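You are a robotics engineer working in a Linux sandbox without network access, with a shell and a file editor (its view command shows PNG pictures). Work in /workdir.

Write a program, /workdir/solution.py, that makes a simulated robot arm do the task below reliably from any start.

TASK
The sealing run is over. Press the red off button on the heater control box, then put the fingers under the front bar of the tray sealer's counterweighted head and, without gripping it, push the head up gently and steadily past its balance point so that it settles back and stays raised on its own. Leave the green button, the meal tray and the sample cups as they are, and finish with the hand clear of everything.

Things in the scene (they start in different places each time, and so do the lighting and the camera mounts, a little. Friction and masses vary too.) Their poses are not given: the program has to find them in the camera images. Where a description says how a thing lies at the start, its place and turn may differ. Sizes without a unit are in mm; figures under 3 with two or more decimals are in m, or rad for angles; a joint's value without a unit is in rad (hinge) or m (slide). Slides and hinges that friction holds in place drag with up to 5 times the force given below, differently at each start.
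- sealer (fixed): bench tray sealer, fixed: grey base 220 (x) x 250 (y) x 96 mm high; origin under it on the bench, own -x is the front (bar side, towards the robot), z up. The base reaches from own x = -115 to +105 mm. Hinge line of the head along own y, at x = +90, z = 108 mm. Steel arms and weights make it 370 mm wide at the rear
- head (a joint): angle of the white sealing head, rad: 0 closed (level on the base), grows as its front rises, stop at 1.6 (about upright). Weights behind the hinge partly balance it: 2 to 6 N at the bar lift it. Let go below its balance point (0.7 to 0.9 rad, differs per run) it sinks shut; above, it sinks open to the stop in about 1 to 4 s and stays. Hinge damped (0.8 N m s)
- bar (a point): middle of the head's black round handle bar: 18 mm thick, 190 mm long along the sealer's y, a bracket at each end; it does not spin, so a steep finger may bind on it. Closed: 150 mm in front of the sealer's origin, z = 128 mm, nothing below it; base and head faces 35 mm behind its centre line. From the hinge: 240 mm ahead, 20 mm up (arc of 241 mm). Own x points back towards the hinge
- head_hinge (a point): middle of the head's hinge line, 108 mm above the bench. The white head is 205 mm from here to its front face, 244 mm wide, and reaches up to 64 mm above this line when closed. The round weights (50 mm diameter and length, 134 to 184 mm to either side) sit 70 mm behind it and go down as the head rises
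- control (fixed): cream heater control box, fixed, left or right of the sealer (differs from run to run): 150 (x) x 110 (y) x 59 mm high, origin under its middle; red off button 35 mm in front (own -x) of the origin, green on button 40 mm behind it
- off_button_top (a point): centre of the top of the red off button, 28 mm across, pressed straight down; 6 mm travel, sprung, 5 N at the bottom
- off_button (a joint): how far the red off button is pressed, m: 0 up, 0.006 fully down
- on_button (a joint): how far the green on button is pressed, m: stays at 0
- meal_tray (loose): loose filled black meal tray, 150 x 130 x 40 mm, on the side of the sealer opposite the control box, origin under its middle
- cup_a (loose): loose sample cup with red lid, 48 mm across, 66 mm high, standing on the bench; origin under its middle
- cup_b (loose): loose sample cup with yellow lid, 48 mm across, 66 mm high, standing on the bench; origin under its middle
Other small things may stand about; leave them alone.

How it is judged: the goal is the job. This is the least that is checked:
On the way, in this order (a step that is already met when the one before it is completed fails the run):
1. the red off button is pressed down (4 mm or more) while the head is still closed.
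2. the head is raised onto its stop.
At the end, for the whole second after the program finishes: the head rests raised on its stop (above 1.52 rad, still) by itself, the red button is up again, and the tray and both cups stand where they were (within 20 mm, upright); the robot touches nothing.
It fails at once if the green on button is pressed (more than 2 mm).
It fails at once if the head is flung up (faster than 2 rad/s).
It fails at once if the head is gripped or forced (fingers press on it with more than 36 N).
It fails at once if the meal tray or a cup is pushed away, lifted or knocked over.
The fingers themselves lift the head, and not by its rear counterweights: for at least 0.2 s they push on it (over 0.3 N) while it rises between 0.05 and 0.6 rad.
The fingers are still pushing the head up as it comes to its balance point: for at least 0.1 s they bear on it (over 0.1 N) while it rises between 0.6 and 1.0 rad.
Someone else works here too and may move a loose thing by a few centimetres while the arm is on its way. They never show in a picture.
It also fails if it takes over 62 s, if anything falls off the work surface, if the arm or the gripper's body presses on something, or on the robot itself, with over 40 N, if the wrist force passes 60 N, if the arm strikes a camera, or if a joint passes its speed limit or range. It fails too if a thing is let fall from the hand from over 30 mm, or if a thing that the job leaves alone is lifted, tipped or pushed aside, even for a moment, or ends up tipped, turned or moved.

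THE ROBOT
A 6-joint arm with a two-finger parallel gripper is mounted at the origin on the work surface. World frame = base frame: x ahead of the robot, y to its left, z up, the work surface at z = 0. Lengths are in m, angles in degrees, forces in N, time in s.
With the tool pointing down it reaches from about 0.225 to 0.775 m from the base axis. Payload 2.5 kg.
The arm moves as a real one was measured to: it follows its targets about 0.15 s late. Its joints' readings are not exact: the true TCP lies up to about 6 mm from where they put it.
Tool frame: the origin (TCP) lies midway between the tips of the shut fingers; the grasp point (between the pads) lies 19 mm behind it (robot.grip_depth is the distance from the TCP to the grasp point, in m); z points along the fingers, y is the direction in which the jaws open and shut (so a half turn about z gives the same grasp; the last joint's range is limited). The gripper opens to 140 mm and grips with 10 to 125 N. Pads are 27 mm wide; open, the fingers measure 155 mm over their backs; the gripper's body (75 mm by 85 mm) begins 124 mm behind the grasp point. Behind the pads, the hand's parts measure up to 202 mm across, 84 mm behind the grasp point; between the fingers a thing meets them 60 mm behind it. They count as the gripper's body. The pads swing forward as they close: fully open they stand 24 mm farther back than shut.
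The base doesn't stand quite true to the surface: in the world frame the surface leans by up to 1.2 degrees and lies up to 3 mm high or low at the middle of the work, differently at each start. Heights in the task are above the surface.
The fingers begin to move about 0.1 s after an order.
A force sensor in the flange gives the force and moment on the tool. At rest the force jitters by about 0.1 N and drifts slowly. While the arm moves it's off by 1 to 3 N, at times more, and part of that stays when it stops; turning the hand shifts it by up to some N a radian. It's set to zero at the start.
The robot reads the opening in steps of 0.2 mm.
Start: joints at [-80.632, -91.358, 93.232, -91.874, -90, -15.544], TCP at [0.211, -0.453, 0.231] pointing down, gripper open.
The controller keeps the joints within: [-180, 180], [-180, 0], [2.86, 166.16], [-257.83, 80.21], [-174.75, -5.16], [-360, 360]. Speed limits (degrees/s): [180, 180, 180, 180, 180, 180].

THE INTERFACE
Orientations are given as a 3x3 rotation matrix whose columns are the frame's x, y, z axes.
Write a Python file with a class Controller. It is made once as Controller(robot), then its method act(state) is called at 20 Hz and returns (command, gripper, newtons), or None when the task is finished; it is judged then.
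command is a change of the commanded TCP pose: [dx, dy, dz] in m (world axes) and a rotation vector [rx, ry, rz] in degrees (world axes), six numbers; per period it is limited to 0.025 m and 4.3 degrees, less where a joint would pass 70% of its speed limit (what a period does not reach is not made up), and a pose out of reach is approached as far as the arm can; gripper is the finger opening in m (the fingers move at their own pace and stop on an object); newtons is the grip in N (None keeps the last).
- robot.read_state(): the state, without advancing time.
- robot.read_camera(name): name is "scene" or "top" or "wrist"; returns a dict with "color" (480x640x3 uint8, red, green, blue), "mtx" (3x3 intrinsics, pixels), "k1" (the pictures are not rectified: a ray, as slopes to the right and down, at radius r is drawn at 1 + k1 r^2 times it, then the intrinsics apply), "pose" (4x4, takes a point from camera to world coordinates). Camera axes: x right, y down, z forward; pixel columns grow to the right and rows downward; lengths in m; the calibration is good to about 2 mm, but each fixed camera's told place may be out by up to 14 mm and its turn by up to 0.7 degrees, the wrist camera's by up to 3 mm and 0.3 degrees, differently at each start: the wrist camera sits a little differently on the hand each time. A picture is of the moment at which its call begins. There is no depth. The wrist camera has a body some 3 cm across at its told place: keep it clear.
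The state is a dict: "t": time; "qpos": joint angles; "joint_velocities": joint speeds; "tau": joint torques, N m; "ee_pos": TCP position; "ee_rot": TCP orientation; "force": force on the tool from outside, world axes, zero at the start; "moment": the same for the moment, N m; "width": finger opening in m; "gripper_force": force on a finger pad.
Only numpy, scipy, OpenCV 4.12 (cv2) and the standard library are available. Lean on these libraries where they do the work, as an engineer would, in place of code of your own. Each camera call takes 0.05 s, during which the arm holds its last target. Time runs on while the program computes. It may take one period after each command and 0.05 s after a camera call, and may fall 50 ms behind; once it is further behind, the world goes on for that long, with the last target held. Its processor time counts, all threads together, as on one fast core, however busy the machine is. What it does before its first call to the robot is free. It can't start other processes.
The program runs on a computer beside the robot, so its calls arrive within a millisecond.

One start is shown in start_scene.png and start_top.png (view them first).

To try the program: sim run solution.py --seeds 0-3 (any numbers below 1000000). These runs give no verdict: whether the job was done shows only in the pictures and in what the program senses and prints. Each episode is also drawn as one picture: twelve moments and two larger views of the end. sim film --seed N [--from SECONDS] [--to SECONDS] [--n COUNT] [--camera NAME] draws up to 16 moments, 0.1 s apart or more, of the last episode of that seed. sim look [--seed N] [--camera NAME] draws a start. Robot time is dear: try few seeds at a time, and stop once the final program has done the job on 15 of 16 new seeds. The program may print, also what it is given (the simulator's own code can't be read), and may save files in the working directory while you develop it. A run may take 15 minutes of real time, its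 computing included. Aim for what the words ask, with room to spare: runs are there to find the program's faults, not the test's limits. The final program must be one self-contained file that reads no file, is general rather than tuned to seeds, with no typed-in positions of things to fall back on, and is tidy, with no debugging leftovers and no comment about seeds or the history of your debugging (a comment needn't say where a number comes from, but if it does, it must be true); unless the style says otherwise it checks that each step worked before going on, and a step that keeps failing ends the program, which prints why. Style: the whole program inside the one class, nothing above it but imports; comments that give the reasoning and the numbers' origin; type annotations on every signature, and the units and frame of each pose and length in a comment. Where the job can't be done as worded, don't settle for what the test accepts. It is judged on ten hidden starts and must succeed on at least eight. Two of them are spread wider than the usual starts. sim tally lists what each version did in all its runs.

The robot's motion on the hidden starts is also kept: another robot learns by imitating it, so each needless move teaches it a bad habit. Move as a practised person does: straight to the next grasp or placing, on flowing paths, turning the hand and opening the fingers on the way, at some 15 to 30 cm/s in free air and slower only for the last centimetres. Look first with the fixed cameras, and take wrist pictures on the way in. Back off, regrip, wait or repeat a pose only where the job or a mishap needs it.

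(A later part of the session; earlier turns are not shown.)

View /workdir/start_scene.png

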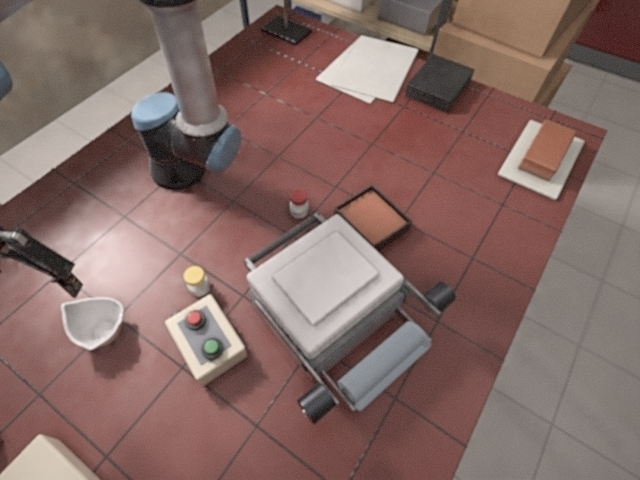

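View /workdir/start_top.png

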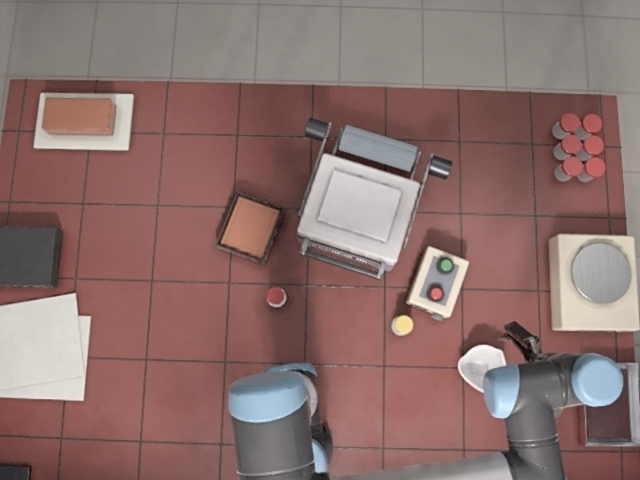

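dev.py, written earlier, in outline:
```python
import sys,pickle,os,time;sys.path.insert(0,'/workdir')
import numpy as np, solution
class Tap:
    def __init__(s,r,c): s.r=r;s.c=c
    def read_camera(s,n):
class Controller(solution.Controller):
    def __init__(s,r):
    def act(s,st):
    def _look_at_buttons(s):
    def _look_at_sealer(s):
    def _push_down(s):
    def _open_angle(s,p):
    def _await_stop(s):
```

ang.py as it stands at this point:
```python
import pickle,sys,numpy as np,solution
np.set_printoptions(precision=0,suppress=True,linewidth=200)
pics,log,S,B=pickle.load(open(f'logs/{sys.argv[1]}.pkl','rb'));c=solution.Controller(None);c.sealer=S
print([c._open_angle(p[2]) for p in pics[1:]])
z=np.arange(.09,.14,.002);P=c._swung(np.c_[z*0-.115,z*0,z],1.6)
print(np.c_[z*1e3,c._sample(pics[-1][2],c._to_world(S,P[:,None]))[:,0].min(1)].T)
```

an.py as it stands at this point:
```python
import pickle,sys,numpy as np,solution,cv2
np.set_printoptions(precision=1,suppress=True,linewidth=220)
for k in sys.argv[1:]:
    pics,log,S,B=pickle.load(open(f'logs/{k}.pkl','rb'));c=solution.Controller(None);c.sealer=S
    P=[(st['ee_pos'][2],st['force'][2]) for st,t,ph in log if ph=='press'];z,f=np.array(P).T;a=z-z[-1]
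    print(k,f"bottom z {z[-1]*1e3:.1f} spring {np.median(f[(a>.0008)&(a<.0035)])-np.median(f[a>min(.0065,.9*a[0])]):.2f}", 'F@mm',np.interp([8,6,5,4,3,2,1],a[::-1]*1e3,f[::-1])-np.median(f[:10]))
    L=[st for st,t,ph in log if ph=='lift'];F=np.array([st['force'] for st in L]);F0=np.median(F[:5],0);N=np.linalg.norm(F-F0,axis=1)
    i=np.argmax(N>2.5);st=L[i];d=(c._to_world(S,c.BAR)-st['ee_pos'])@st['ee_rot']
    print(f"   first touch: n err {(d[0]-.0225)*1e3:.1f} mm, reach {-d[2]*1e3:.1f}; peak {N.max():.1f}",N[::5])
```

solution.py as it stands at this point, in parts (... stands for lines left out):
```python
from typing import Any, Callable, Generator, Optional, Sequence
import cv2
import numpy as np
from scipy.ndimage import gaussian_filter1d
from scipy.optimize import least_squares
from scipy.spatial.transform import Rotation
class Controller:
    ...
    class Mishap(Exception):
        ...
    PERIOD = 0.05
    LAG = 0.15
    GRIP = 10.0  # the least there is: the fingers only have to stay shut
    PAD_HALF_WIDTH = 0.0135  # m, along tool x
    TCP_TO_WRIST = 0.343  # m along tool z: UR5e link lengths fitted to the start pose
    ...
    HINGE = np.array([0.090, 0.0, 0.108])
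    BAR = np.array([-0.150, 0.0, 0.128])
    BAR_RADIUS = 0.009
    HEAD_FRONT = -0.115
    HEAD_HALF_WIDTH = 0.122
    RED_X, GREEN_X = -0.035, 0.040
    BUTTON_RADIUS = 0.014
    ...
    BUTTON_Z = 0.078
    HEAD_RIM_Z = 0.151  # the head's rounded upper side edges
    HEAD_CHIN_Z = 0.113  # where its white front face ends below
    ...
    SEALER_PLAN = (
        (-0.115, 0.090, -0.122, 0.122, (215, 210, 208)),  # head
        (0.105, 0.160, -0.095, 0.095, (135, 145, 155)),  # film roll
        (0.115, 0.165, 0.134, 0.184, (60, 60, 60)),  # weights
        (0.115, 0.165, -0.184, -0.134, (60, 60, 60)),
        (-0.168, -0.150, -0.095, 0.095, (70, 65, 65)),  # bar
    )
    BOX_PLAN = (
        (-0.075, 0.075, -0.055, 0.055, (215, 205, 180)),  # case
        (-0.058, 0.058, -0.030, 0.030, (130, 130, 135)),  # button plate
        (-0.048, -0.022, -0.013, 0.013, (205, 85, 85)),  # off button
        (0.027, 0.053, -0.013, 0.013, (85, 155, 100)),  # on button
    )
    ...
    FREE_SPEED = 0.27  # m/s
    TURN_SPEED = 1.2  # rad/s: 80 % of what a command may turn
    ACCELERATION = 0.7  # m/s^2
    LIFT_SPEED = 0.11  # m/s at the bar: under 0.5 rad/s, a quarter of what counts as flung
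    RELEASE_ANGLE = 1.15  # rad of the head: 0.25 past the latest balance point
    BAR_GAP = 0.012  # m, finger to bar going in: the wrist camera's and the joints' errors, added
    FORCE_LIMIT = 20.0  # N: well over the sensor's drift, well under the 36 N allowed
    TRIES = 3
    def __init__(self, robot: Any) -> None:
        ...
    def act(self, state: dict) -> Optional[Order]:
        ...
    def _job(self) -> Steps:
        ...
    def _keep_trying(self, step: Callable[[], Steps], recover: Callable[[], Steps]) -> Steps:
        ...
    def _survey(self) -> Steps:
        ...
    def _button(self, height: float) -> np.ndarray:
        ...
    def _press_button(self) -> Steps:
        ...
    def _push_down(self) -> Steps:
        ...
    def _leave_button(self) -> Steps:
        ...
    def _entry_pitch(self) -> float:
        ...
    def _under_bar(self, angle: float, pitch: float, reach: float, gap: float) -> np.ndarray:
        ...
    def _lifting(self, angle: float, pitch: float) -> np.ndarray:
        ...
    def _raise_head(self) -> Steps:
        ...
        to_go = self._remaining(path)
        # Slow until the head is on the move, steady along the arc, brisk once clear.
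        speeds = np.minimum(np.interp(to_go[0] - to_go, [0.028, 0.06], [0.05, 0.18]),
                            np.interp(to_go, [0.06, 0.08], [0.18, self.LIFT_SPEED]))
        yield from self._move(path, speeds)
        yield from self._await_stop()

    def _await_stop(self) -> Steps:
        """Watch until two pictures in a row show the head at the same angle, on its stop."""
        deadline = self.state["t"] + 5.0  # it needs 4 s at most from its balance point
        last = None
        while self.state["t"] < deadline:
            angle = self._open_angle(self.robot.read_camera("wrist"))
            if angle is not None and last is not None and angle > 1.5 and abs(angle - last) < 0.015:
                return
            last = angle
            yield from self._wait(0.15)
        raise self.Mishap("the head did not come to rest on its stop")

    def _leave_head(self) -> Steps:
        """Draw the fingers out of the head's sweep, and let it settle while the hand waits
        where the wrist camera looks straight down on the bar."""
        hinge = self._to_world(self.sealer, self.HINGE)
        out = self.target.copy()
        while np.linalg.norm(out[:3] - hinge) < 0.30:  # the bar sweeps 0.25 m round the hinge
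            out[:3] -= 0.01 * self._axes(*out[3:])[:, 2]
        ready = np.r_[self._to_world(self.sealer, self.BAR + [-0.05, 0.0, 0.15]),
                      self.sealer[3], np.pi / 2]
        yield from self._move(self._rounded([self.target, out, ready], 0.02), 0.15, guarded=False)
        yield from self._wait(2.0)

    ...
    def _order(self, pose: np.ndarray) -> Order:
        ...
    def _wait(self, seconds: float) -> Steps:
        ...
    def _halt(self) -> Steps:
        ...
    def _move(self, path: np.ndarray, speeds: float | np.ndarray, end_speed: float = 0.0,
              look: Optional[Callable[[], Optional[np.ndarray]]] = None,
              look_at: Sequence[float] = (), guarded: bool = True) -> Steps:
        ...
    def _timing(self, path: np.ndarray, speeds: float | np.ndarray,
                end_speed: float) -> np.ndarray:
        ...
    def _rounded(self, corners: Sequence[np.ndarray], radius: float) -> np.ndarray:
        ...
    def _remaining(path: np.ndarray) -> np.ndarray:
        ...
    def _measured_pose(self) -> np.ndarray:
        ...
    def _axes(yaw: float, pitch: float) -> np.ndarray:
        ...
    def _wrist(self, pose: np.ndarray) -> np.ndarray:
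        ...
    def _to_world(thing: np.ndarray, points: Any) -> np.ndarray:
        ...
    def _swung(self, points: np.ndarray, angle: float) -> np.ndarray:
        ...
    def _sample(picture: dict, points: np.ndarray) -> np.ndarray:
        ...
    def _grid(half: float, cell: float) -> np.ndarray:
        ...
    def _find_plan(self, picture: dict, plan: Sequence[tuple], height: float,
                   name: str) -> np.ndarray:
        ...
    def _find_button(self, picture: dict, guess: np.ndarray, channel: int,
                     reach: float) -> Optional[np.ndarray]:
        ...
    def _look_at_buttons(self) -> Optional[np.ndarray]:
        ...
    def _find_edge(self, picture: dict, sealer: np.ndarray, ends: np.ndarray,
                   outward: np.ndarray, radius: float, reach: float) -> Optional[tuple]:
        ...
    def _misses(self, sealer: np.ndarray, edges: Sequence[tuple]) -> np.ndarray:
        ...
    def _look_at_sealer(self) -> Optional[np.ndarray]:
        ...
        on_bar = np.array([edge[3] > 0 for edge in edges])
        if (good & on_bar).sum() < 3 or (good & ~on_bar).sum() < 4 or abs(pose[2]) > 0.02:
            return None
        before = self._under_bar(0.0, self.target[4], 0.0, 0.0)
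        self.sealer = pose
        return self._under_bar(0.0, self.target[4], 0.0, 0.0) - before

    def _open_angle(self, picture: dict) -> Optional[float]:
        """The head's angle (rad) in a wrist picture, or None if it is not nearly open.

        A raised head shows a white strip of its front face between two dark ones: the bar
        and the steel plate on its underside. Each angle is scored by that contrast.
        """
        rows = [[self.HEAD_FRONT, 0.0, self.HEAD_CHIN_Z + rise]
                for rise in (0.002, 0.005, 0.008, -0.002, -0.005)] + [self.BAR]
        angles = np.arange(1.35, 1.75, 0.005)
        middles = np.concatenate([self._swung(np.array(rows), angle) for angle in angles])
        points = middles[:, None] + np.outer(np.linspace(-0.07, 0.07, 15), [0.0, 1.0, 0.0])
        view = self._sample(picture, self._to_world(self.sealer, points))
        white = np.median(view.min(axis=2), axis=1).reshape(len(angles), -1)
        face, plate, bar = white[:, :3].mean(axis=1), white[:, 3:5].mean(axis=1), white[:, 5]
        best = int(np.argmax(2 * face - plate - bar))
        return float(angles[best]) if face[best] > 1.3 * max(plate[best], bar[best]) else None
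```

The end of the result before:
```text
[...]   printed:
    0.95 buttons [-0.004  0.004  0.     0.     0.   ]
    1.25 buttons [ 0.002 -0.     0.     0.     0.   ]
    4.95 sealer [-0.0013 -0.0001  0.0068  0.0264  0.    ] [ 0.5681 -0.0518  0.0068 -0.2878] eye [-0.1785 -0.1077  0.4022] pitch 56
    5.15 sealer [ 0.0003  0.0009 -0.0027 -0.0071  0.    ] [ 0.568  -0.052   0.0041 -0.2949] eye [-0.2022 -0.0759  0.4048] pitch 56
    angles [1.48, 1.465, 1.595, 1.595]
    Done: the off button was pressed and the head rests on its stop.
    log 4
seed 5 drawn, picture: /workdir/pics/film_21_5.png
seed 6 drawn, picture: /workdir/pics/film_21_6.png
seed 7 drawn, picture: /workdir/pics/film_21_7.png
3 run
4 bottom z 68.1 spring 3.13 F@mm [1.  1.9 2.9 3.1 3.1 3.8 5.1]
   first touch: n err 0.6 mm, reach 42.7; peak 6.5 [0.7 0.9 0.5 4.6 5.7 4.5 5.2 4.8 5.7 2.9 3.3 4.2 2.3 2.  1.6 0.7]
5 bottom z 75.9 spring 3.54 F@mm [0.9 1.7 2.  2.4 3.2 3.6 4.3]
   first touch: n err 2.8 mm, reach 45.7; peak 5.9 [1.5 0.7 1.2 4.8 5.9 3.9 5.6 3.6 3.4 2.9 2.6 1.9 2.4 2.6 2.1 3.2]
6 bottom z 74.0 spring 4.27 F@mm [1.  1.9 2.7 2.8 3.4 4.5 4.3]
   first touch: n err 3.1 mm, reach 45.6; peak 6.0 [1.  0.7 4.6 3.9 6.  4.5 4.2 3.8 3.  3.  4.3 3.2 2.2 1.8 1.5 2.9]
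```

```bash
cd /workdir; python3 - <<'E'
s=open('solution.py').read()
def block(a,b,new):
    global s
    i=s.index(a);j=s.index(b,i);s=s[:i]+new+s[j:]
block("    def _await_stop","    def _leave_head",'''    def _await_stop(self) -> Steps:
        """Watch until three pictures in a row show the head at the same angle, on its stop."""
        deadline = self.state["t"] + 5.0  # it needs 4 s at most from its balance point
        angles = [0.0, 0.0]
        while self.state["t"] < deadline:
            angles = [*angles[-2:], self._open_angle(self.robot.read_camera("wrist"))]
            # The stop is at 1.6 rad, and the head can rest nowhere else near it.
            if min(angles) > 1.52 and np.ptp(angles) < 0.012:
                return
            yield from self._wait(0.1)
        raise self.Mishap("the head did not come to rest on its stop")

''')
s=s.replace("def _open_angle(self, picture: dict) -> Optional[float]:","def _open_angle(self, picture: dict) -> float:").replace("or None if it is not nearly open","or 0 if it is not nearly open").replace("max(plate[best], bar[best]) else None","max(plate[best], bar[best]) else 0.0").replace("np.arange(1.35, 1.75, 0.005)","np.arange(1.2, 1.75, 0.005)")
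open('solution.py','w').write(s)
for name,err,pitch in (('A',[-.005,0,-.004],66),('B',[.006,0,0],None),('C',[-.007,0,.005],None)):
    open(f'stress{name}.py','w').write(f'''import sys;sys.path.insert(0,'/workdir')
import dev,numpy as np
class Controller(dev.Controller):
    def _look_at_sealer(s):
        o=super()._look_at_sealer();s.n=getattr(s,'n',0)+1
        if s.n==2:
            e=s._to_world(np.r_[0,0,0,s.sealer[3]],{err});s.sealer[:3]+=e;o[:3]+=e
        return o
    def _entry_pitch(s): return np.radians({pitch}) if {pitch} else super()._entry_pitch()
''')
E
python3 ang.py 0 | head -1
sim run stressA.py --seeds 6-6; sim run stressB.py --seeds 6-6; sim run stressC.py --seeds 7-7; python3 an.py 7 8 9
```

```text
[0.0, 0.0, 0.0, 0.0, 0.0, 1.4449999999999947, 1.6049999999999913, 1.6049999999999913, 1.6049999999999913, 1.6049999999999913, 1.6049999999999913, 1.6049999999999913, 1.6049999999999913, 1.6049999999999913, 1.6049999999999913, 1.6049999999999913]
seed 6: ran (14.27 s, 0.07 s of it while the program computed)
  peaks (forces smoothed over 0.04 s; joint_speed as a share of its limit): {'wrist_N': 11.87, 'joint_speed': 0.48}
  printed:
    3.12 buttons [0.003 0.009 0.    0.    0.   ]
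    3.42 buttons [0.001 0.    0.    0.    0.   ]
    6.72 sealer [ 0.0002 -0.0017  0.0142  0.03    0.    ] [ 0.5902  0.0624  0.0142 -0.1794] eye [-0.1418  0.0732  0.4049] pitch 66
    6.92 sealer [-0.0018 -0.0022 -0.004  -0.0034  0.    ] [ 0.5883  0.0596  0.0102 -0.1828] eye [-0.1617  0.0386  0.4106] pitch 66
    angles [1.375, 1.47, 1.575, 1.61, 1.61, 1.61]
    Done: the off button was pressed and the head rests on its stop.
    log 7
seed 6 drawn, picture: /workdir/pics/film_22_6.png
1 run
seed 6: ran (14.07 s, 0.12 s of it while the program computed)
  peaks (forces smoothed over 0.04 s; joint_speed as a share of its limit): {'wrist_N': 15.07, 'joint_speed': 0.54}
  printed:
    3.17 buttons [0.003 0.009 0.    0.    0.   ]
    3.47 buttons [0.001 0.    0.    0.    0.   ]
    6.87 sealer [-0.003  -0.0073  0.0073  0.0309  0.    ] [ 0.5871  0.0569  0.0073 -0.1785] eye [-0.1942  0.082   0.3932] pitch 48
    7.12 sealer [-0.0012  0.003   0.0018 -0.0044  0.    ] [ 0.5857  0.0592  0.009  -0.1829] eye [-0.2286  0.0381  0.3905] pitch 48
    angles [1.39, 1.49, 1.565, 1.565, 1.565]
    Done: the off button was pressed and the head rests on its stop.
    log 8
seed 6 drawn, picture: /workdir/pics/film_23_6.png
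1 run
seed 7: ran (12.55 s, 0.1 s of it while the program computed)
  peaks (forces smoothed over 0.04 s; joint_speed as a share of its limit): {'wrist_N': 18.03, 'joint_speed': 0.46}
  printed:
    1.0 buttons [-0.004  0.004  0.     0.     0.   ]
    1.3 buttons [ 0.002 -0.     0.     0.     0.   ]
    5.0 sealer [-0.0012 -0.0001  0.0065  0.0258  0.    ] [ 0.5681 -0.0519  0.0065 -0.2884] eye [-0.1784 -0.1079  0.4025] pitch 56
    5.2 sealer [ 0.0003  0.0006 -0.0023 -0.0044  0.    ] [ 0.5682 -0.052   0.0042 -0.2928] eye [-0.2023 -0.0756  0.4046] pitch 56
    angles [1.455, 1.415, 1.5, 1.6, 1.615, 1.615, 1.615]
    Done: the off button was pressed and the head rests on its stop.
    log 9
seed 7 drawn, picture: /workdir/pics/film_24_7.png
1 run
7 bottom z 74.0 spring 4.27 F@mm [1.  1.9 2.7 2.8 3.4 4.5 4.3]
   first touch: n err -2.6 mm, reach 36.8; peak 6.0 [1.  0.9 0.7 0.9 6.  4.6 3.8 5.1 2.9 4.8 2.3 2.4 1.3 2.5 1.  0.9 2. ]
8 bottom z 73.9 spring 4.04 F@mm [0.  2.1 2.2 2.7 3.9 4.2 4.4]
   first touch: n err 7.8 mm, reach 51.3; peak 6.2 [0.5 0.9 4.1 4.8 4.4 5.  4.1 2.9 3.8 2.9 2.6 2.5 2.3 0.9 0.9 3. ]
9 bottom z 67.9 spring 3.55 F@mm [1.  2.5 2.7 2.6 2.9 4.1 4.9]
   first touch: n err -2.4 mm, reach 38.3; peak 6.7 [0.4 1.4 0.8 5.5 6.7 6.2 5.5 5.1 5.  3.2 3.3 2.6 2.6 0.6 1.8 1.2]
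```

```bash
cd /workdir; sed -i 's/min(angles) > 1.52/min(angles) > 1.5/' solution.py
cat > stressD.py <<'E'
import sys;sys.path.insert(0,'/workdir')
import dev,numpy as np
class Controller(dev.Controller):
    def _look_at_buttons(s):
        o=super()._look_at_buttons();s.n=getattr(s,'n',0)+1
        if s.n==2:
            e=s._to_world(np.r_[0,0,0,s.box[3]],[0,.025,0]);s.box[:3]+=e;o[:3]+=e
        return o
E
sim run stressD.py --seeds 2-2; cat solution.py; awk 'length>100' solution.py
```

```text
seed 2: ran (16.77 s, 0.12 s of it while the program computed)
  peaks (forces smoothed over 0.04 s; joint_speed as a share of its limit): {'wrist_N': 36.27, 'joint_speed': 0.49}
  printed:
    1.47 buttons [-0.019 -0.006  0.     0.     0.   ]
    1.77 buttons [0.002 0.001 0.    0.    0.   ]
    Try 1 failed: the fingers met something hard, not the sprung off button
    5.77 buttons [-0.012 -0.022  0.     0.     0.   ]
    6.02 buttons [ 0.    -0.001  0.     0.     0.   ]
    9.37 sealer [ 0.0101  0.0195 -0.0153 -0.0162  0.    ] [ 0.645  -0.006  -0.0153 -0.4351] eye [-0.1902 -0.1317  0.4156] pitch 48
    9.62 sealer [-0.0013  0.0073  0.0251 -0.0073  0.    ] [ 0.6432  0.0002  0.0098 -0.4424] eye [-0.2203 -0.0949  0.3827] pitch 48
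    angles [1.495, 1.45, 1.55, 1.59, 1.59, 1.59]
    Done: the off button was pressed and the head rests on its stop.
    log 10
seed 2 drawn, picture: /workdir/pics/film_25_2.png
1 run
from typing import Any, Callable, Generator, Optional, Sequence

import cv2
import numpy as np
from scipy.ndimage import gaussian_filter1d
from scipy.optimize import least_squares
from scipy.spatial.transform import Rotation


class Controller:
    """Press the heater's off button, then push the sealer's head up by its bar.

    The top camera finds the sealer and the control box to some 3 cm. Wrist pictures taken
    on the way in bring that to a few mm. The fingers stay shut for both jobs.

    Lengths are in m, angles in rad, forces in N, times in s. Two kinds of pose are used:
      hand pose  [x, y, z, yaw, pitch]: the TCP in the world frame; the fingers head along
                 yaw and dip by pitch below the horizontal, the jaw direction stays level,
                 and the wrist camera is on the upper side.
      thing pose [x, y, z, yaw]: the thing's origin in the world frame, and its turn about z.
    """

    Order = tuple[np.ndarray, float, float]
    Steps = Generator[Order, None, None]

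    class Mishap(Exception):
        """A step did not work; the message says why."""

    # Robot, from its description.
    PERIOD = 0.05
    LAG = 0.15
    GRIP = 10.0  # the least there is: the fingers only have to stay shut
    PAD_HALF_WIDTH = 0.0135  # m, along tool x
    TCP_TO_WRIST = 0.343  # m along tool z: UR5e link lengths fitted to the start pose

    # Sealer and control box, from the task: m, each in its own frame.
    HINGE = np.array([0.090, 0.0, 0.108])
    BAR = np.array([-0.150, 0.0, 0.128])
    BAR_RADIUS = 0.009
    HEAD_FRONT = -0.115
    HEAD_HALF_WIDTH = 0.122
    RED_X, GREEN_X = -0.035, 0.040
    BUTTON_RADIUS = 0.014
    # Heights above the bench that the task does not give, m, measured in wrist pictures.
    BUTTON_Z = 0.078
    HEAD_RIM_Z = 0.151  # the head's rounded upper side edges
    HEAD_CHIN_Z = 0.113  # where its white front face ends below

    # Plan views: (x from, x to, y from, y to, rough colour in the top pictures), m, own frame.
    SEALER_PLAN = (
        (-0.115, 0.090, -0.122, 0.122, (215, 210, 208)),  # head
        (0.105, 0.160, -0.095, 0.095, (135, 145, 155)),  # film roll
        (0.115, 0.165, 0.134, 0.184, (60, 60, 60)),  # weights
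        (0.115, 0.165, -0.184, -0.134, (60, 60, 60)),
        (-0.168, -0.150, -0.095, 0.095, (70, 65, 65)),  # bar
    )
    BOX_PLAN = (
        (-0.075, 0.075, -0.055, 0.055, (215, 205, 180)),  # case
        (-0.058, 0.058, -0.030, 0.030, (130, 130, 135)),  # button plate
        (-0.048, -0.022, -0.013, 0.013, (205, 85, 85)),  # off button
        (0.027, 0.053, -0.013, 0.013, (85, 155, 100)),  # on button
    )

    # Motion.
    FREE_SPEED = 0.27  # m/s
    TURN_SPEED = 1.2  # rad/s: 80 % of what a command may turn
    ACCELERATION = 0.7  # m/s^2
    LIFT_SPEED = 0.11  # m/s at the bar: under 0.5 rad/s, a quarter of what counts as flung
    RELEASE_ANGLE = 1.15  # rad of the head: 0.25 past the latest balance point
    BAR_GAP = 0.012  # m, finger to bar going in: the wrist camera's and the joints' errors, added
    FORCE_LIMIT = 20.0  # N: well over the sensor's drift, well under the 36 N allowed
    TRIES = 3

    def __init__(self, robot: Any) -> None:
        self.robot = robot
        self.state: dict = {}
        self.target = np.zeros(5)  # hand pose last commanded
        self.zero = np.zeros(3)  # N, world axes: the force reading with nothing touched
        self.sealer = np.zeros(4)  # thing pose
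        self.box = np.zeros(4)  # thing pose
        self.steps = self._job()

    def act(self, state: dict) -> Optional[Order]:
        self.state = state
        try:
            return next(self.steps, None)
        except self.Mishap as mishap:
            print(f"Giving up: {mishap}")
            return None

    # ------------------------------------------------------------------ the job

    def _job(self) -> Steps:
        self.target = self._measured_pose()
        yield from self._keep_trying(self._survey, lambda: self._wait(0.3))
        yield from self._keep_trying(self._press_button, self._leave_button)
        yield from self._keep_trying(self._raise_head, self._leave_head)
        print("Done: the off button was pressed and the head rests on its stop.")

    def _keep_trying(self, step: Callable[[], Steps], recover: Callable[[], Steps]) -> Steps:
        """Run a step; after a mishap get clear and run it again, up to TRIES times."""
        for attempt in range(1, self.TRIES + 1):
            try:
                yield from step()
                return
            except self.Mishap as mishap:
                print(f"Try {attempt} failed: {mishap}")
                yield from self._halt()
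                yield from recover()
                if attempt == self.TRIES:
                    raise

    def _survey(self) -> Steps:
        """Find both machines with the top camera, which the arm does not hide at the start."""
        picture = self.robot.read_camera("top")
        self.sealer = self._find_plan(picture, self.SEALER_PLAN, 0.165, "sealer")
        self.box = self._find_plan(picture, self.BOX_PLAN, 0.062, "control box")
        yield self._order(self.target)

    def _button(self, height: float) -> np.ndarray:
        """Hand pose pointing down, height (m) over the red button, turned as for the bar."""
        point = self._to_world(self.box, [self.RED_X, 0.0, self.BUTTON_Z + height])
        return np.r_[point, self.sealer[3], np.pi / 2]

    def _press_button(self) -> Steps:
        # Crossing 0.15 m over the button clears the closed head by 55 mm. The pictures are
        # taken round the bend, before the fingers come to hide the button.
        path = self._rounded([self.target, self._button(0.15), self._button(0.014)], 0.08)
        yield from self._move(path, self.FREE_SPEED, end_speed=0.03,
                              look=self._look_at_buttons, look_at=(0.20, 0.12))
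        yield from self._push_down()

    def _push_down(self) -> Steps:
        """Go straight down until the button bottoms, and check that its spring was felt."""
        lowest = self._button(-0.022)[2]  # its travel, and the bench's and the arm's errors
        heights, forces = [], []
        while True:
            heights.append(self.state["ee_pos"][2])
            forces.append(self.state["force"][2])
            # The first half second is in free air and gives the sensor's zero.
            load = forces[-1] - np.median(forces[:10])
            if load > 8.5:  # the spring gives 5 N at most, so this is the hard stop
                break
            if self.target[2] < lowest:
                raise self.Mishap("no resistance where the off button should be")
            speed = np.interp(load, [1.3, 3.0], [0.020, 0.007])
            yield self._order(self.target - [0.0, 0.0, speed * self.PERIOD, 0.0, 0.0])
        # The arm trails its target; taking that lead back keeps it from pressing on.
        yield self._order(np.r_[self.target[:2], heights[-1] + 0.001, self.target[3:]])

        # Over its last 3 mm the spring pushes with 2.5 to 5 N. The collar or the case would
        # give no force at all until the stop.
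        above, forces = np.array(heights) - heights[-1], np.array(forces)
        sprung = forces[(above > 0.0008) & (above < 0.0035)]
        free = forces[above > min(0.0065, 0.9 * above[0])]
        if not (len(sprung) and len(free)) or np.median(sprung) - np.median(free) < 1.5:
            raise self.Mishap("the fingers met something hard, not the sprung off button")

    def _leave_button(self) -> Steps:
        above = self.target.copy()
        above[2] = max(above[2], self._button(0.15)[2])
        yield from self._move(self._rounded([self.target, above], 0.0), 0.15, guarded=False)

    def _entry_pitch(self) -> float:
        """The flattest finger pitch (rad) with which the arm can get under the bar.

        A flat finger lifts best, but it puts the wrist close to the base axis. At 0.133 m
        from it the arm is singular, so the wrist stays 0.21 m out. Below 48 degrees the
        elbow would fold nearly to its limit.
        """
        for pitch in np.radians(np.arange(48.0, 69.0)):
            pose = self._under_bar(0.0, pitch, -0.015, self.BAR_GAP)
            if np.hypot(*self._wrist(pose)[:2]) > 0.21:
                break
        return float(pitch)

    def _under_bar(self, angle: float, pitch: float, reach: float, gap: float) -> np.ndarray:
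        """Hand pose for a head at angle: the fingers' upper side passes gap (m) below the
        bar, and their tips are reach (m) beyond it."""
        axes = self._axes(self.sealer[3], pitch)
        bar = self._to_world(self.sealer, self._swung(self.BAR, angle))
        below = self.BAR_RADIUS + self.PAD_HALF_WIDTH + gap
        return np.r_[bar - below * axes[:, 0] + reach * axes[:, 2], self.sealer[3], pitch]

    def _lifting(self, angle: float, pitch: float) -> np.ndarray:
        """Hand pose that bears on the bar at this head angle, having gone in at this pitch.

        The fingers tilt until they point at the hinge. They also draw back along themselves,
        fastest while they are steep to the arc: friction then pulls the bar upward, where
        the least sliding inward would wedge it. The tips stay 18 to 25 mm behind the bar's
        centre line: 10 mm or more from the faces behind it, and too deep to slip off.
        """
        part = angle / self.RELEASE_ANGLE
        last_pitch = self.RELEASE_ANGLE + 0.08  # the bar lies 0.08 rad above the head's plane
        return self._under_bar(angle, pitch + (last_pitch - pitch) * max(part, 0.0) ** 2,
                               0.018 + 0.024 * (1 - part) ** 2, 0.0)

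    def _raise_head(self) -> Steps:
        pitch = self._entry_pitch()
        # The lift starts on the bar's arc continued downward, so that the fingers are already
        # moving the right way whether they touch early or late.
        start = -self.BAR_GAP / np.cos(pitch) / np.linalg.norm(self.BAR - self.HINGE)

        # Up off the button, round the bar's end, then down along the fingers' own line.
        before = self._under_bar(0.0, pitch, -0.075, self.BAR_GAP)
        before[4] += 0.2  # still steeper out here, which keeps the wrist away from the base
        lifted = self.target.copy()
        lifted[2] = max(lifted[2], before[2] + 0.01)
        mouth = self._under_bar(0.0, pitch, -0.010, self.BAR_GAP)
        path = self._rounded([self.target, lifted, before, mouth], 0.06)
        inside = self._rounded([mouth, self._lifting(start, pitch)], 0.0)
        path, depth = np.vstack([path, inside[1:]]), self._remaining(inside)[0]
        speeds = np.interp(self._remaining(path), [0.05, 0.15], [0.10, self.FREE_SPEED])
        # The pictures are taken from between the head's sides, while the view is still steep
        # enough to show the bench, not the base, beyond the bar's front edge.
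        yield from self._move(path, speeds, look=self._look_at_sealer,
                              look_at=(depth + 0.12, depth + 0.08))

        arc = [self._lifting(angle, pitch) for angle in np.linspace(start, self.RELEASE_ANGLE, 24)]
        # Past the balance point the head runs on ahead, and the fingers draw straight out.
        clear = self._under_bar(self.RELEASE_ANGLE, arc[-1][4], -0.070, 0.0)
        path = self._rounded([self.target, *arc[1:], clear], 0.02)
        to_go = self._remaining(path)
        # Slow until the head is on the move, steady along the arc, brisk once clear.
        speeds = np.minimum(np.interp(to_go[0] - to_go, [0.028, 0.06], [0.05, 0.18]),
                            np.interp(to_go, [0.06, 0.08], [0.18, self.LIFT_SPEED]))
        yield from self._move(path, speeds)
        yield from self._await_stop()

    def _await_stop(self) -> Steps:
        """Watch until three pictures in a row show the head at the same angle, on its stop."""
        deadline = self.state["t"] + 5.0  # it needs 4 s at most from its balance point
        angles = [0.0, 0.0]
        while self.state["t"] < deadline:
            angles = [*angles[-2:], self._open_angle(self.robot.read_camera("wrist"))]
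            # The stop is at 1.6 rad, and the head can rest nowhere else near it.
            if min(angles) > 1.5 and np.ptp(angles) < 0.012:
                return
            yield from self._wait(0.1)
        raise self.Mishap("the head did not come to rest on its stop")

    def _leave_head(self) -> Steps:
        """Draw the fingers out of the head's sweep, and let it settle while the hand waits
        where the wrist camera looks straight down on the bar."""
        hinge = self._to_world(self.sealer, self.HINGE)
        out = self.target.copy()
        while np.linalg.norm(out[:3] - hinge) < 0.30:  # the bar sweeps 0.25 m round the hinge
            out[:3] -= 0.01 * self._axes(*out[3:])[:, 2]
        ready = np.r_[self._to_world(self.sealer, self.BAR + [-0.05, 0.0, 0.15]),
                      self.sealer[3], np.pi / 2]
        yield from self._move(self._rounded([self.target, out, ready], 0.02), 0.15, guarded=False)
        yield from self._wait(2.0)

    # ------------------------------------------------------------------ motion

    def _order(self, pose: np.ndarray) -> Order:
        """The command that takes the target towards this hand pose, fingers shut.

        The step is kept inside the robot's 25 mm and 4.3 degrees: what the robot cut off
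        itself would be lost, and the target here would no longer be the robot's.
        """
        step = pose - self.target
        step /= max(1.0, np.linalg.norm(step[:3]) / 0.024, np.degrees(np.hypot(*step[3:])) / 4.2)
        last, self.target = self.target, self.target + step
        turn = Rotation.from_matrix(self._axes(*self.target[3:]) @ self._axes(*last[3:]).T)
        return np.r_[step[:3], turn.as_rotvec(degrees=True)], 0.0, self.GRIP

    def _wait(self, seconds: float) -> Steps:
        for _ in range(round(seconds / self.PERIOD)):
            yield self._order(self.target)

    def _halt(self) -> Steps:
        """Stop where the hand is now, and take that as the target once it has settled."""
        yield self._order(self._measured_pose())
        yield from self._wait(3 * self.LAG)
        self.target = self._measured_pose()

    def _move(self, path: np.ndarray, speeds: float | np.ndarray, end_speed: float = 0.0,
              look: Optional[Callable[[], Optional[np.ndarray]]] = None,
              look_at: Sequence[float] = (), guarded: bool = True) -> Steps:
        """Follow a path of hand poses at up to speeds (m/s), with smooth starts and stops.

        With look_at (m) of the path left, look() takes a picture and returns how far the
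        goal has shifted (a change of hand pose), or None if it saw nothing. The shift is
        blended in without stopping. The hand does not go on to a goal it has not seen.
        """
        to_go = self._remaining(path)
        times = self._timing(path, speeds, end_speed)
        pending, seen = list(look_at), False
        shift, applied = np.zeros(5), np.zeros(5)
        start, clock = self.state["t"], 0.0
        while clock < times[-1]:
            load = np.linalg.norm(self.state["force"] - self.zero)
            # Until the arm has begun to follow, a load is only left over from the last step.
            if guarded and clock > self.LAG and load > self.FORCE_LIMIT:
                raise self.Mishap("the hand met too much resistance")
            if pending and np.interp(clock, times, to_go) < pending[0]:
                pending.pop(0)
                change = look()
                if change is not None:
                    shift, seen = shift + change, True
                if not (pending or seen):
                    raise self.Mishap("the wrist camera did not find the goal")
            # The period that a picture costs is made up over the next four.
            clock = min(clock + 1.25 * self.PERIOD, self.state["t"] - start + self.PERIOD)
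            applied += (shift - applied) * (0.25 if clock < times[-1] else 1.0)
            yield self._order(applied + [np.interp(clock, times, column) for column in path.T])
        self.zero = self.state["force"]  # every move ends in free air, and the sensor drifts

    def _timing(self, path: np.ndarray, speeds: float | np.ndarray,
                end_speed: float) -> np.ndarray:
        """Time (s) at each pose of the path. The wrist is held to the free speed too, since
        it moves faster than the tips when the hand tilts, and sets the joints' speeds."""
        tip = -np.diff(self._remaining(path))
        wrist = np.linalg.norm(np.diff(self._wrist(path), axis=0), axis=1)
        speed = np.broadcast_to(speeds, len(path)).copy()
        turn = np.linalg.norm(np.diff(path[:, 3:], axis=0), axis=1)
        least = np.maximum(wrist / self.FREE_SPEED, turn / self.TURN_SPEED)
        speed[1:] = np.minimum(speed[1:], tip / np.maximum(least, 1e-9))
        speed[0], speed[-1] = 0.0, end_speed
        gain = 2 * self.ACCELERATION * tip
        for i in range(len(tip)):
            speed[i + 1] = min(speed[i + 1], np.sqrt(speed[i] ** 2 + gain[i]))
        for i in reversed(range(len(tip))):
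            speed[i] = min(speed[i], np.sqrt(speed[i + 1] ** 2 + gain[i]))
        return np.r_[0.0, np.cumsum(2 * tip / np.maximum(speed[1:] + speed[:-1], 1e-3))]

    def _rounded(self, corners: Sequence[np.ndarray], radius: float) -> np.ndarray:
        """Hand poses about 2 mm apart along straight legs, each corner cut by a parabola
        that starts up to radius (m) before it."""
        poses = [corners[0]]
        part = np.linspace(0.0, 1.0, 20)[:, None]
        for last, corner, following in zip(corners, corners[1:], corners[2:]):
            first, second = (
                corner + (end - corner) * radius
                / max(np.linalg.norm((end - corner)[:3]), 2 * radius) for end in (last, following))
            poses.extend((1 - part) ** 2 * first + 2 * part * (1 - part) * corner
                         + part ** 2 * second)
        poses = np.array([*poses, corners[-1]])
        along = -self._remaining(poses)
        even = np.linspace(along[0], 0.0, int(-along[0] / 0.002) + 3)
        return np.column_stack([np.interp(even, along, column) for column in poses.T])

    @staticmethod
    def _remaining(path: np.ndarray) -> np.ndarray:
        """Length (m) that the TCP still has to travel, at each pose of the path."""
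        legs = np.linalg.norm(np.diff(path[:, :3], axis=0), axis=1)
        return np.r_[np.cumsum(legs[::-1])[::-1], 0.0]

    # ------------------------------------------------------------------ geometry

    def _measured_pose(self) -> np.ndarray:
        """Hand pose as the joints read it."""
        axes = self.state["ee_rot"]
        return np.r_[self.state["ee_pos"], np.arctan2(axes[0, 1], -axes[1, 1]),
                     np.arctan2(-axes[2, 2], axes[2, 0])]

    @staticmethod
    def _axes(yaw: float, pitch: float) -> np.ndarray:
        """Tool axes (columns) in the world frame."""
        return Rotation.from_euler("ZYX", [yaw, pitch - np.pi / 2, np.pi]).as_matrix()

    def _wrist(self, pose: np.ndarray) -> np.ndarray:
        """World position (m) of the wrist's centre for one hand pose or many."""
        yaw, pitch = pose[..., 3], pose[..., 4]
        along = np.stack([np.cos(pitch) * np.cos(yaw), np.cos(pitch) * np.sin(yaw),
                          -np.sin(pitch)], axis=-1)
        return pose[..., :3] - self.TCP_TO_WRIST * along

    @staticmethod
    def _to_world(thing: np.ndarray, points: Any) -> np.ndarray:
        """Points (m) from a thing's own frame to the world frame."""
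        turn = cv2.Rodrigues(np.array([0.0, 0.0, thing[3]]))[0]
        return thing[:3] + np.asarray(points) @ turn.T

    def _swung(self, points: np.ndarray, angle: float) -> np.ndarray:
        """Where points of the closed head are with the head at angle: m, sealer frame."""
        turn = cv2.Rodrigues(np.array([0.0, angle, 0.0]))[0]
        return self.HINGE + (points - self.HINGE) @ turn.T

    # ------------------------------------------------------------------ vision

    @staticmethod
    def _sample(picture: dict, points: np.ndarray) -> np.ndarray:
        """Colours at a 2-D grid of world points (m); black outside the picture."""
        local = (points - picture["pose"][:3, 3]) @ picture["pose"][:3, :3]
        slopes = local[..., :2] / local[..., 2:]
        slopes *= 1 + picture["k1"] * (slopes ** 2).sum(axis=-1, keepdims=True)
        pixels = slopes * np.diag(picture["mtx"])[:2] + picture["mtx"][:2, 2]
        colours = cv2.remap(picture["color"], pixels.astype(np.float32), None, cv2.INTER_LINEAR)
        return colours.astype(np.float32)

    @staticmethod
    def _grid(half: float, cell: float) -> np.ndarray:
        """Level square grid of points (m) about the origin."""
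        ticks = np.arange(-round(half / cell), round(half / cell) + 1) * cell
        return np.stack(np.meshgrid(ticks, ticks, [0.0], indexing="ij"), axis=-1)[:, :, 0]

    def _find_plan(self, picture: dict, plan: Sequence[tuple], height: float,
                   name: str) -> np.ndarray:
        """Thing pose at which a plan view, lying height (m) over the bench, matches best."""
        cell = 0.005
        # Everything ahead of the robot that a thing within its reach could cover.
        points = (self._grid(0.6, cell) + [0.6, 0.0, height])[26:-26]
        view = self._sample(picture, points)
        bench = np.median(view, axis=(0, 1))
        grid = self._grid(max(abs(side) for part in plan for side in part[:4]) + 0.015, cell)
        margin = len(grid) // 2
        best, pose = 0.0, np.zeros(4)
        for yaw in np.radians(np.arange(-54.0, 55.0, 6.0)):  # both face the robot
            x, y, _ = np.moveaxis(self._to_world(np.array([0, 0, 0, -yaw]), grid), -1, 0)
            drawing = np.full(grid.shape, bench, np.float32)
            for x0, x1, y0, y1, colour in plan:
                drawing[(x > x0) & (x < x1) & (y > y0) & (y < y1)] = colour
            _, score, _, (column, row) = cv2.minMaxLoc(
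                cv2.matchTemplate(view, drawing, cv2.TM_CCOEFF_NORMED))
            if score > best:
                best, pose = score, np.r_[points[row + margin, column + margin, :2], 0.0, yaw]
        if best < 0.6:
            raise self.Mishap(f"the top camera shows no {name} (best match {best:.2f})")
        return pose

    def _find_button(self, picture: dict, guess: np.ndarray, channel: int,
                     reach: float) -> Optional[np.ndarray]:
        """World point (m), level with guess and within reach (m) of it, at which a disc of
        the button's size and colour shows. Its black collar sets it off from the red bench."""
        cell, collar = 0.001, 0.023
        points = guess + self._grid(reach + collar, cell)
        view = self._sample(picture, points)
        tint = (view[..., channel] - np.delete(view, channel, axis=2).max(axis=2)).clip(0)
        disc = np.linalg.norm(self._grid(collar, cell), axis=2) < self.BUTTON_RADIUS
        _, score, _, (column, row) = cv2.minMaxLoc(
            cv2.matchTemplate(tint, disc.astype(np.float32), cv2.TM_CCOEFF_NORMED))
        return points[row + len(disc) // 2, column + len(disc) // 2] if score > 0.8 else None

    def _look_at_buttons(self) -> Optional[np.ndarray]:
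        """Correct the box's pose from a wrist picture; return the shift of the press pose.

        The green button is sought first: nothing else is like it, while a cup has a red lid.
        """
        picture = self.robot.read_camera("wrist")
        guess = self._to_world(self.box, [self.GREEN_X, 0.0, self.BUTTON_Z])
        green = self._find_button(picture, guess, 1, 0.05)
        if green is None:
            return None
        before = self._button(0.0)
        red = self._find_button(picture, before[:3] + green - guess, 0, 0.025)
        if red is None:
            return None
        shift = red - before[:3]
        self.box[:3] += shift
        self.sealer[:3] += shift  # the top camera's error is much the same for both
        return self._button(0.0) - before

    def _find_edge(self, picture: dict, sealer: np.ndarray, ends: np.ndarray,
                   outward: np.ndarray, radius: float, reach: float) -> Optional[tuple]:
        """Seek the outline of a short straight part, within reach (m) of where it should be.

        ends (m) and the level direction outward are in the sealer's frame. A part with a
        radius is the black bar, darker in red than the bench beyond it; one without is an
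        edge of the white head, whiter than whatever is beyond it. Returns the camera's
        place and the ray to the outline's middle (world frame), then ends and radius.
        """
        cell = 0.0005
        across = radius + np.arange(-reach, reach, cell)
        points = self._to_world(sealer, np.linspace(*ends, 24) + across[:, None, None] * outward)
        view = self._sample(picture, points)
        level = np.log(20.0 + np.median(view[..., 0] if radius else view.min(axis=2), axis=1))
        # A wide search is blurred more, so that thin glints on the steel do not count.
        blur = reach / cell / 9
        rise = gaussian_filter1d(level if radius else -level, blur, order=1, mode="nearest")
        best = int(np.argmax(rise))
        if rise[best] * blur * np.sqrt(2 * np.pi) < 0.1:  # a step of under 10 %
            return None
        eye = picture["pose"][:3, 3]
        return eye, points[best].mean(axis=0) - eye, ends, radius

    def _misses(self, sealer: np.ndarray, edges: Sequence[tuple]) -> np.ndarray:
        """Distance (m) by which each ray misses its outline with the sealer at this pose."""
        eyes, rays, ends, radii = (np.array(column) for column in zip(*edges))
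        ends = self._to_world(sealer, ends)
        normals = np.cross(rays, ends[:, 0] - ends[:, 1])  # on the bar they point forward
        normals /= np.linalg.norm(normals, axis=1, keepdims=True)
        return ((eyes - ends[:, 0]) * normals).sum(axis=1) - radii

    def _look_at_sealer(self) -> Optional[np.ndarray]:
        """Correct the sealer's pose from a wrist picture; return the shift at the bar.

        The bar's front edge gives the distance and the turn; the head's two sides give the
        middle and, by how far apart they look, the height.
        """
        picture = self.robot.read_camera("wrist")
        forward, left = np.array([-1.0, 0.0, 0.0]), np.array([0.0, 1.0, 0.0])
        parts = [(self.BAR + np.outer([y, y + 0.04], left), forward, self.BAR_RADIUS)
                 for y in (-0.08, -0.04, 0.0, 0.04)]  # between the brackets
        for side in (left, -left):
            rim = side * self.HEAD_HALF_WIDTH + [0.0, 0.0, self.HEAD_RIM_Z]
            parts += [(rim + np.outer([x, x - 0.03], forward), side, 0.0)
                      for x in (0.09, 0.06, 0.03)]

        # How far off the pose may be (m, m, m, rad), weighed against 1 mm on an edge.
        weights = 0.001 / np.array([0.03, 0.03, 0.005, 0.1])
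        pose = self.sealer
        for reach in (0.028, 0.008):
            edges = [self._find_edge(picture, pose, *part, reach) for part in parts]
            edges = [edge for edge in edges if edge is not None]
            if len(edges) < 6:
                return None
            pose = least_squares(
                lambda p: np.r_[self._misses(p, edges), (p - self.sealer) * weights],
                pose, loss="soft_l1", f_scale=0.001, x_scale=0.01, max_nfev=15).x
        good = np.abs(self._misses(pose, edges)) < 0.002
        on_bar = np.array([edge[3] > 0 for edge in edges])
        if (good & on_bar).sum() < 3 or (good & ~on_bar).sum() < 4 or abs(pose[2]) > 0.02:
            return None
        before = self._under_bar(0.0, self.target[4], 0.0, 0.0)
        self.sealer = pose
        return self._under_bar(0.0, self.target[4], 0.0, 0.0) - before

    def _open_angle(self, picture: dict) -> float:
        """The head's angle (rad) in a wrist picture, or 0 if it is not nearly open.

        A raised head shows a white strip of its front face between two dark ones: the bar
        and the steel plate on its underside. Each angle is scored by that contrast.
        """
        rows = [[self.HEAD_FRONT, 0.0, self.HEAD_CHIN_Z + rise]
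                for rise in (0.002, 0.005, 0.008, -0.002, -0.005)] + [self.BAR]
        angles = np.arange(1.2, 1.75, 0.005)
        middles = np.concatenate([self._swung(np.array(rows), angle) for angle in angles])
        points = middles[:, None] + np.outer(np.linspace(-0.07, 0.07, 15), [0.0, 1.0, 0.0])
        view = self._sample(picture, self._to_world(self.sealer, points))
        white = np.median(view.min(axis=2), axis=1).reshape(len(angles), -1)
        face, plate, bar = white[:, :3].mean(axis=1), white[:, 3:5].mean(axis=1), white[:, 5]
        best = int(np.argmax(2 * face - plate - bar))
        return float(angles[best]) if face[best] > 1.3 * max(plate[best], bar[best]) else 0.0
```

```bash
cd /workdir; python3 - <<'E'
s=open('solution.py').read()
def rep(a,b):
    global s
    assert s.count(a)==1,a
    s=s.replace(a,b)
rep("before[4] += 0.2  #","before[4] += 0.28  #")
rep("(depth + 0.12, depth + 0.08)","(depth + 0.10, depth + 0.065)")
rep('''        # The pictures are taken from between the head's sides, while the view is still steep
        # enough to show the bench, not the base, beyond the bar's front edge.
''','''        # The pictures are taken near the middle of the bar, before the view gets too flat.
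''')
rep('''        before = self._under_bar(0.0, self.target[4], 0.0, 0.0)
''','''        # From beyond the head's sides their outline is the base's, and from over 17 degrees
        # in front so is the bar's.
        eye = self._to_world(np.r_[0.0, 0.0, 0.0, -pose[3]], picture["pose"][:3, 3] - pose[:3])
        ahead, aside, above = np.abs(eye - self.BAR - self.BAR_RADIUS * forward)
        if aside > self.HEAD_HALF_WIDTH - 0.01 or ahead > 0.31 * above:
            return None
        before = self._under_bar(0.0, self.target[4], 0.0, 0.0)
''')
rep('''        """Time (s) at each pose of the path. The wrist is held to the free speed too, since
        it moves faster than the tips when the hand tilts, and sets the joints' speeds."""''','''        """Time (s) at each hand pose of the path, for speeds in m/s. The wrist is held to the
        free speed too: it outruns the tips when the hand tilts, and sets the joints' speeds."""''')
rep('''        speed = np.broadcast_to(speeds, len(path)).copy()
''','')
rep('''        speed[1:] = np.minimum''','''        speed = np.broadcast_to(speeds, len(path)).copy()
        speed[1:] = np.minimum''')
rep('''    def _leave_button(self) -> Steps:
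''','''    def _leave_button(self) -> Steps:
        """Rise straight up to where the wrist camera sees both buttons again."""
''')
rep('''    def _press_button(self) -> Steps:
''','''    def _press_button(self) -> Steps:
        """Swing over to the red button, turning and shutting the hand on the way, and press."""
''')
rep('''    def _raise_head(self) -> Steps:
''','''    def _raise_head(self) -> Steps:
        """Slide the fingers under the bar, push it along its arc, and see the head settle."""
''')
rep('''        """Level square grid of points (m) about the origin."""''','''        """Level square grid of offsets (m), cell apart and out to half on each side."""''')
rep("        cell = 0.005\n        # Everything ahead of the robot that a thing within its reach could cover.","        cell = 0.005  # m\n        # World x 0.13 to 1.07 m, y +-0.6 m: all that a thing within reach could cover.")
rep("cell, collar = 0.001, 0.023","cell, collar = 0.001, 0.023  # m")
rep("        cell = 0.0005\n","        cell = 0.0005  # m\n")
open('solution.py','w').write(s)
E
python3 an.py 10 | head -1; python3 feas.py | cut -c1-100; sim run dev.py --seeds 100-103; python3 an.py 11 12 13 14
```

```text
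10 bottom z 68.8 spring 0.90 F@mm [0.1 1.  1.5 2.1 3.2 3.8 4.4]
0.53 0 0 1 pitch 68 t 11.4 err 4e-12 clear 0.076 v [0.39 0.25 0.33 0.31 0.21 0.38] [-138.   89. -138
0.53 0 0 -1 pitch 68 t 9.8 err 2e-12 clear 0.076 v [0.24 0.25 0.33 0.31 0.21 0.2 ] [-138.   89. -138
0.53 0.13 0.6 1 pitch 48 t 11.2 err 1e-11 clear 0.072 v [0.46 0.19 0.24 0.31 0.26 0.49] [-138.   84.
0.53 0.13 0.6 -1 pitch 48 t 10.3 err 2e-11 clear 0.071 v [0.32 0.35 0.23 0.31 0.26 0.37] [-138.   84
0.53 0.13 -0.6 1 pitch 48 t 12.0 err 4e-13 clear 0.052 v [0.24 0.22 0.27 0.38 0.28 0.19] [-111.   66
0.53 0.13 -0.6 -1 pitch 48 t 10.3 err 9e-13 clear 0.052 v [0.37 0.22 0.27 0.38 0.28 0.32] [-126.   7
0.53 -0.13 0.6 1 pitch 48 t 10.2 err 9e-13 clear 0.076 v [0.37 0.2  0.27 0.28 0.22 0.31] [-126.   76
0.53 -0.13 0.6 -1 pitch 48 t 10.0 err 1e-12 clear 0.076 v [0.22 0.19 0.25 0.26 0.22 0.35] [-103.   6
0.53 -0.13 -0.6 1 pitch 48 t 11.1 err 3e-11 clear 0.046 v [0.22 0.31 0.32 0.76 0.13 0.15] [-132.   8
0.53 -0.13 -0.6 -1 pitch 48 t 9.3 err 3e-11 clear 0.046 v [0.43 0.25 0.29 0.76 0.22 0.38] [-134.   8
0.6 0 0 1 pitch 54 t 11.4 err 6e-12 clear 0.071 v [0.38 0.25 0.33 0.48 0.23 0.34] [-133.   81. -168.
0.6 0 0 -1 pitch 54 t 9.8 err 5e-13 clear 0.071 v [0.22 0.25 0.33 0.48 0.2  0.15] [-133.   81. -168.
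0.6 0.13 0.6 1 pitch 48 t 11.2 err 6e-13 clear 0.076 v [0.36 0.18 0.25 0.29 0.29 0.35] [-122.   76. 
0.6 0.13 0.6 -1 pitch 48 t 10.5 err 6e-13 clear 0.076 v [0.2  0.29 0.28 0.27 0.29 0.19] [-121.   75.
0.6 0.13 -0.6 1 pitch 48 t 12.1 err 5e-13 clear 0.054 v [0.23 0.24 0.34 0.42 0.27 0.18] [-108.   52.
0.6 0.13 -0.6 -1 pitch 48 t 10.3 err 5e-13 clear 0.054 v [0.33 0.18 0.25 0.42 0.28 0.25] [-116.   70
0.6 -0.13 0.6 1 pitch 48 t 10.3 err 1e-13 clear 0.076 v [0.33 0.16 0.25 0.29 0.25 0.25] [-116.   68.
0.6 -0.13 0.6 -1 pitch 48 t 10.1 err 5e-13 clear 0.076 v [0.18 0.22 0.3  0.27 0.25 0.32] [ -96.   52
0.6 -0.13 -0.6 1 pitch 48 t 11.3 err 2e-11 clear 0.072 v [0.2  0.28 0.32 0.75 0.13 0.14] [-116.   75
0.6 -0.13 -0.6 -1 pitch 48 t 9.4 err 2e-11 clear 0.072 v [0.32 0.28 0.26 0.75 0.2  0.28] [-119.   77
0.74 0 0 1 pitch 48 t 11.5 err 1e-11 clear 0.076 v [0.23 0.23 0.3  0.71 0.16 0.2 ] [-105.   59. -188
0.74 0 0 -1 pitch 48 t 10.2 err 1e-11 clear 0.076 v [0.18 0.23 0.3  0.71 0.11 0.11] [-105.   59. -18
0.74 0.13 0.6 1 pitch 48 t 11.4 err 1e-12 clear 0.076 v [0.25 0.18 0.28 0.47 0.27 0.21] [-111.   52.
0.74 0.13 0.6 -1 pitch 48 t 10.9 err 1e-12 clear 0.076 v [0.18 0.24 0.37 0.47 0.26 0.17] [ -95.   42
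0.74 0.13 -0.6 1 pitch 48 t 12.3 err 1e-01 clear 0.057 v [ 0.21 40.26 80.38 40.13  0.25  0.16] [ -10
0.74 0.13 -0.6 -1 pitch 48 t 10.5 err 4e-13 clear 0.057 v [0.24 0.16 0.25 0.45 0.26 0.17] [-103.   4
0.74 -0.13 0.6 1 pitch 48 t 10.5 err 6e-14 clear 0.076 v [0.24 0.12 0.24 0.28 0.28 0.18] [-103.   41
0.74 -0.13 0.6 -1 pitch 48 t 10.6 err 6e-01 clear 0.054 v [  0.17 372.49 751.26 378.77   0.28   0.24
0.74 -0.13 -0.6 1 pitch 48 t 11.6 err 3e-12 clear 0.071 v [0.19 0.25 0.37 0.64 0.13 0.13] [ -97.   4
0.74 -0.13 -0.6 -1 pitch 48 t 9.8 err 3e-12 clear 0.071 v [0.22 0.22 0.28 0.64 0.17 0.18] [ -96.   5
seed 100: ran (14.06 s, 0.06 s of it while the program computed)
  peaks (forces smoothed over 0.04 s; joint_speed as a share of its limit): {'wrist_N': 16.04, 'joint_speed': 0.61}
  printed:
    3.06 buttons [0.004 0.026 0.    0.    0.   ]
    3.36 buttons [0.002 0.002 0.    0.    0.   ]
    6.96 sealer [ 0.0097 -0.0166  0.0021  0.0714  0.    ] [0.659  0.1185 0.0021 0.1761] eye [-0.2045  0.0728  0.3975] pitch 48
    7.16 sealer None [0.659  0.1185 0.0021 0.1761] eye [-0.2309  0.0408  0.3949] pitch 48
    angles [1.42, 1.525, 1.565, 1.565, 1.565]
    Done: the off button was pressed and the head rests on its stop.
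    log 14
seed 101: ran (12.3 s)
  peaks (forces smoothed over 0.04 s; joint_speed as a share of its limit): {'wrist_N': 12.83, 'joint_speed': 0.51}
  printed:
    1.05 buttons [-0.004  0.004  0.     0.     0.   ]
    1.35 buttons [ 0.002 -0.001  0.     0.     0.   ]
    5.0 sealer [ 0.0014 -0.0019  0.0001  0.0427  0.    ] [ 0.5958 -0.0317  0.0001 -0.1667] eye [-0.188  -0.0856  0.4056] pitch 53
    5.2 sealer [-0.0018 -0.0035  0.0046  0.0005  0.    ] [ 0.594  -0.0351  0.0047 -0.1662] eye [-0.2104 -0.0492  0.3987] pitch 54
    angles [1.455, 1.415, 1.505, 1.585, 1.585, 1.585]
    Done: the off button was pressed and the head rests on its stop.
    log 11
seed 102: ran (12.51 s, 0.11 s of it while the program computed)
  peaks (forces smoothed over 0.04 s; joint_speed as a share of its limit): {'wrist_N': 18.03, 'joint_speed': 0.47}
  printed:
    1.01 buttons [-0.017 -0.01   0.     0.     0.   ]
    1.31 buttons [0.003 0.001 0.    0.    0.   ]
    5.11 sealer [ 0.0009  0.0097  0.014  -0.0284  0.    ] [ 0.5708 -0.084   0.014  -0.2378] eye [-0.1631 -0.1024  0.397 ] pitch 58
    5.31 sealer [ 0.0002 -0.001  -0.0172 -0.0026  0.    ] [ 0.5709 -0.0854 -0.0032 -0.2405] eye [-0.1866 -0.0653  0.4147] pitch 58
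    angles [1.465, 1.415, 1.5, 1.595, 1.595, 1.595]
    Done: the off button was pressed and the head rests on its stop.
    log 12
seed 103: ran (13.5 s, 0.05 s of it while the program computed)
  peaks (forces smoothed over 0.04 s; joint_speed as a share of its limit): {'wrist_N': 13.13, 'joint_speed': 0.44}
  printed:
    2.5 buttons [-0.003 -0.026  0.     0.     0.   ]
    2.8 buttons [0.002 0.    0.    0.    0.   ]
    6.35 sealer [ 0.0012  0.0055  0.0039 -0.0115  0.    ] [ 0.6401 -0.1174  0.0039 -0.0115] eye [-0.1968  0.0518  0.3956] pitch 48
    6.6 sealer None [ 0.6401 -0.1174  0.0039 -0.0115] eye [-0.2305  0.0144  0.3929] pitch 48
    angles [1.53, 1.485, 1.575, 1.575, 1.575]
    Done: the off button was pressed and the head rests on its stop.
    log 13
seed 100 drawn, picture: /workdir/pics/film_29_100.png
seed 101 drawn, picture: /workdir/pics/film_29_101.png
seed 102 drawn, picture: /workdir/pics/film_29_102.png
seed 103 drawn, picture: /workdir/pics/film_29_103.png
4 run
11 bottom z 70.0 spring 2.90 F@mm [0.2 1.3 2.5 2.9 2.8 3.  4.2]
   first touch: n err 2.6 mm, reach 45.7; peak 6.5 [0.7 0.8 1.3 5.  5.7 4.6 5.1 5.1 3.5 3.2 3.  2.6 3.4 0.6 3.7 1.9]
12 bottom z 66.2 spring 3.93 F@mm [0.8 2.5 2.5 2.9 3.8 4.  5. ]
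   first touch: n err 1.4 mm, reach 44.4; peak 7.1 [1.3 1.  0.6 4.6 6.5 7.1 4.4 4.1 4.3 3.  2.6 3.  2.5 1.4 1.  1.7]
13 bottom z 69.1 spring 3.62 F@mm [0.  1.3 2.1 1.9 2.4 3.5 3.8]
   first touch: n err 4.5 mm, reach 47.4; peak 6.9 [1.  1.1 4.6 4.1 5.  2.9 4.7 5.2 3.7 2.8 2.9 4.  3.  1.1 0.9 0.4]
14 bottom z 69.5 spring 3.88 F@mm [0.8 1.4 1.8 2.6 3.1 4.2 3.9]
   first touch: n err 6.2 mm, reach 49.4; peak 6.3 [1.4 0.8 4.1 3.8 6.3 4.4 3.  3.8 4.  2.1 1.4 1.9 1.9 3.2 1.8 0.9]
```

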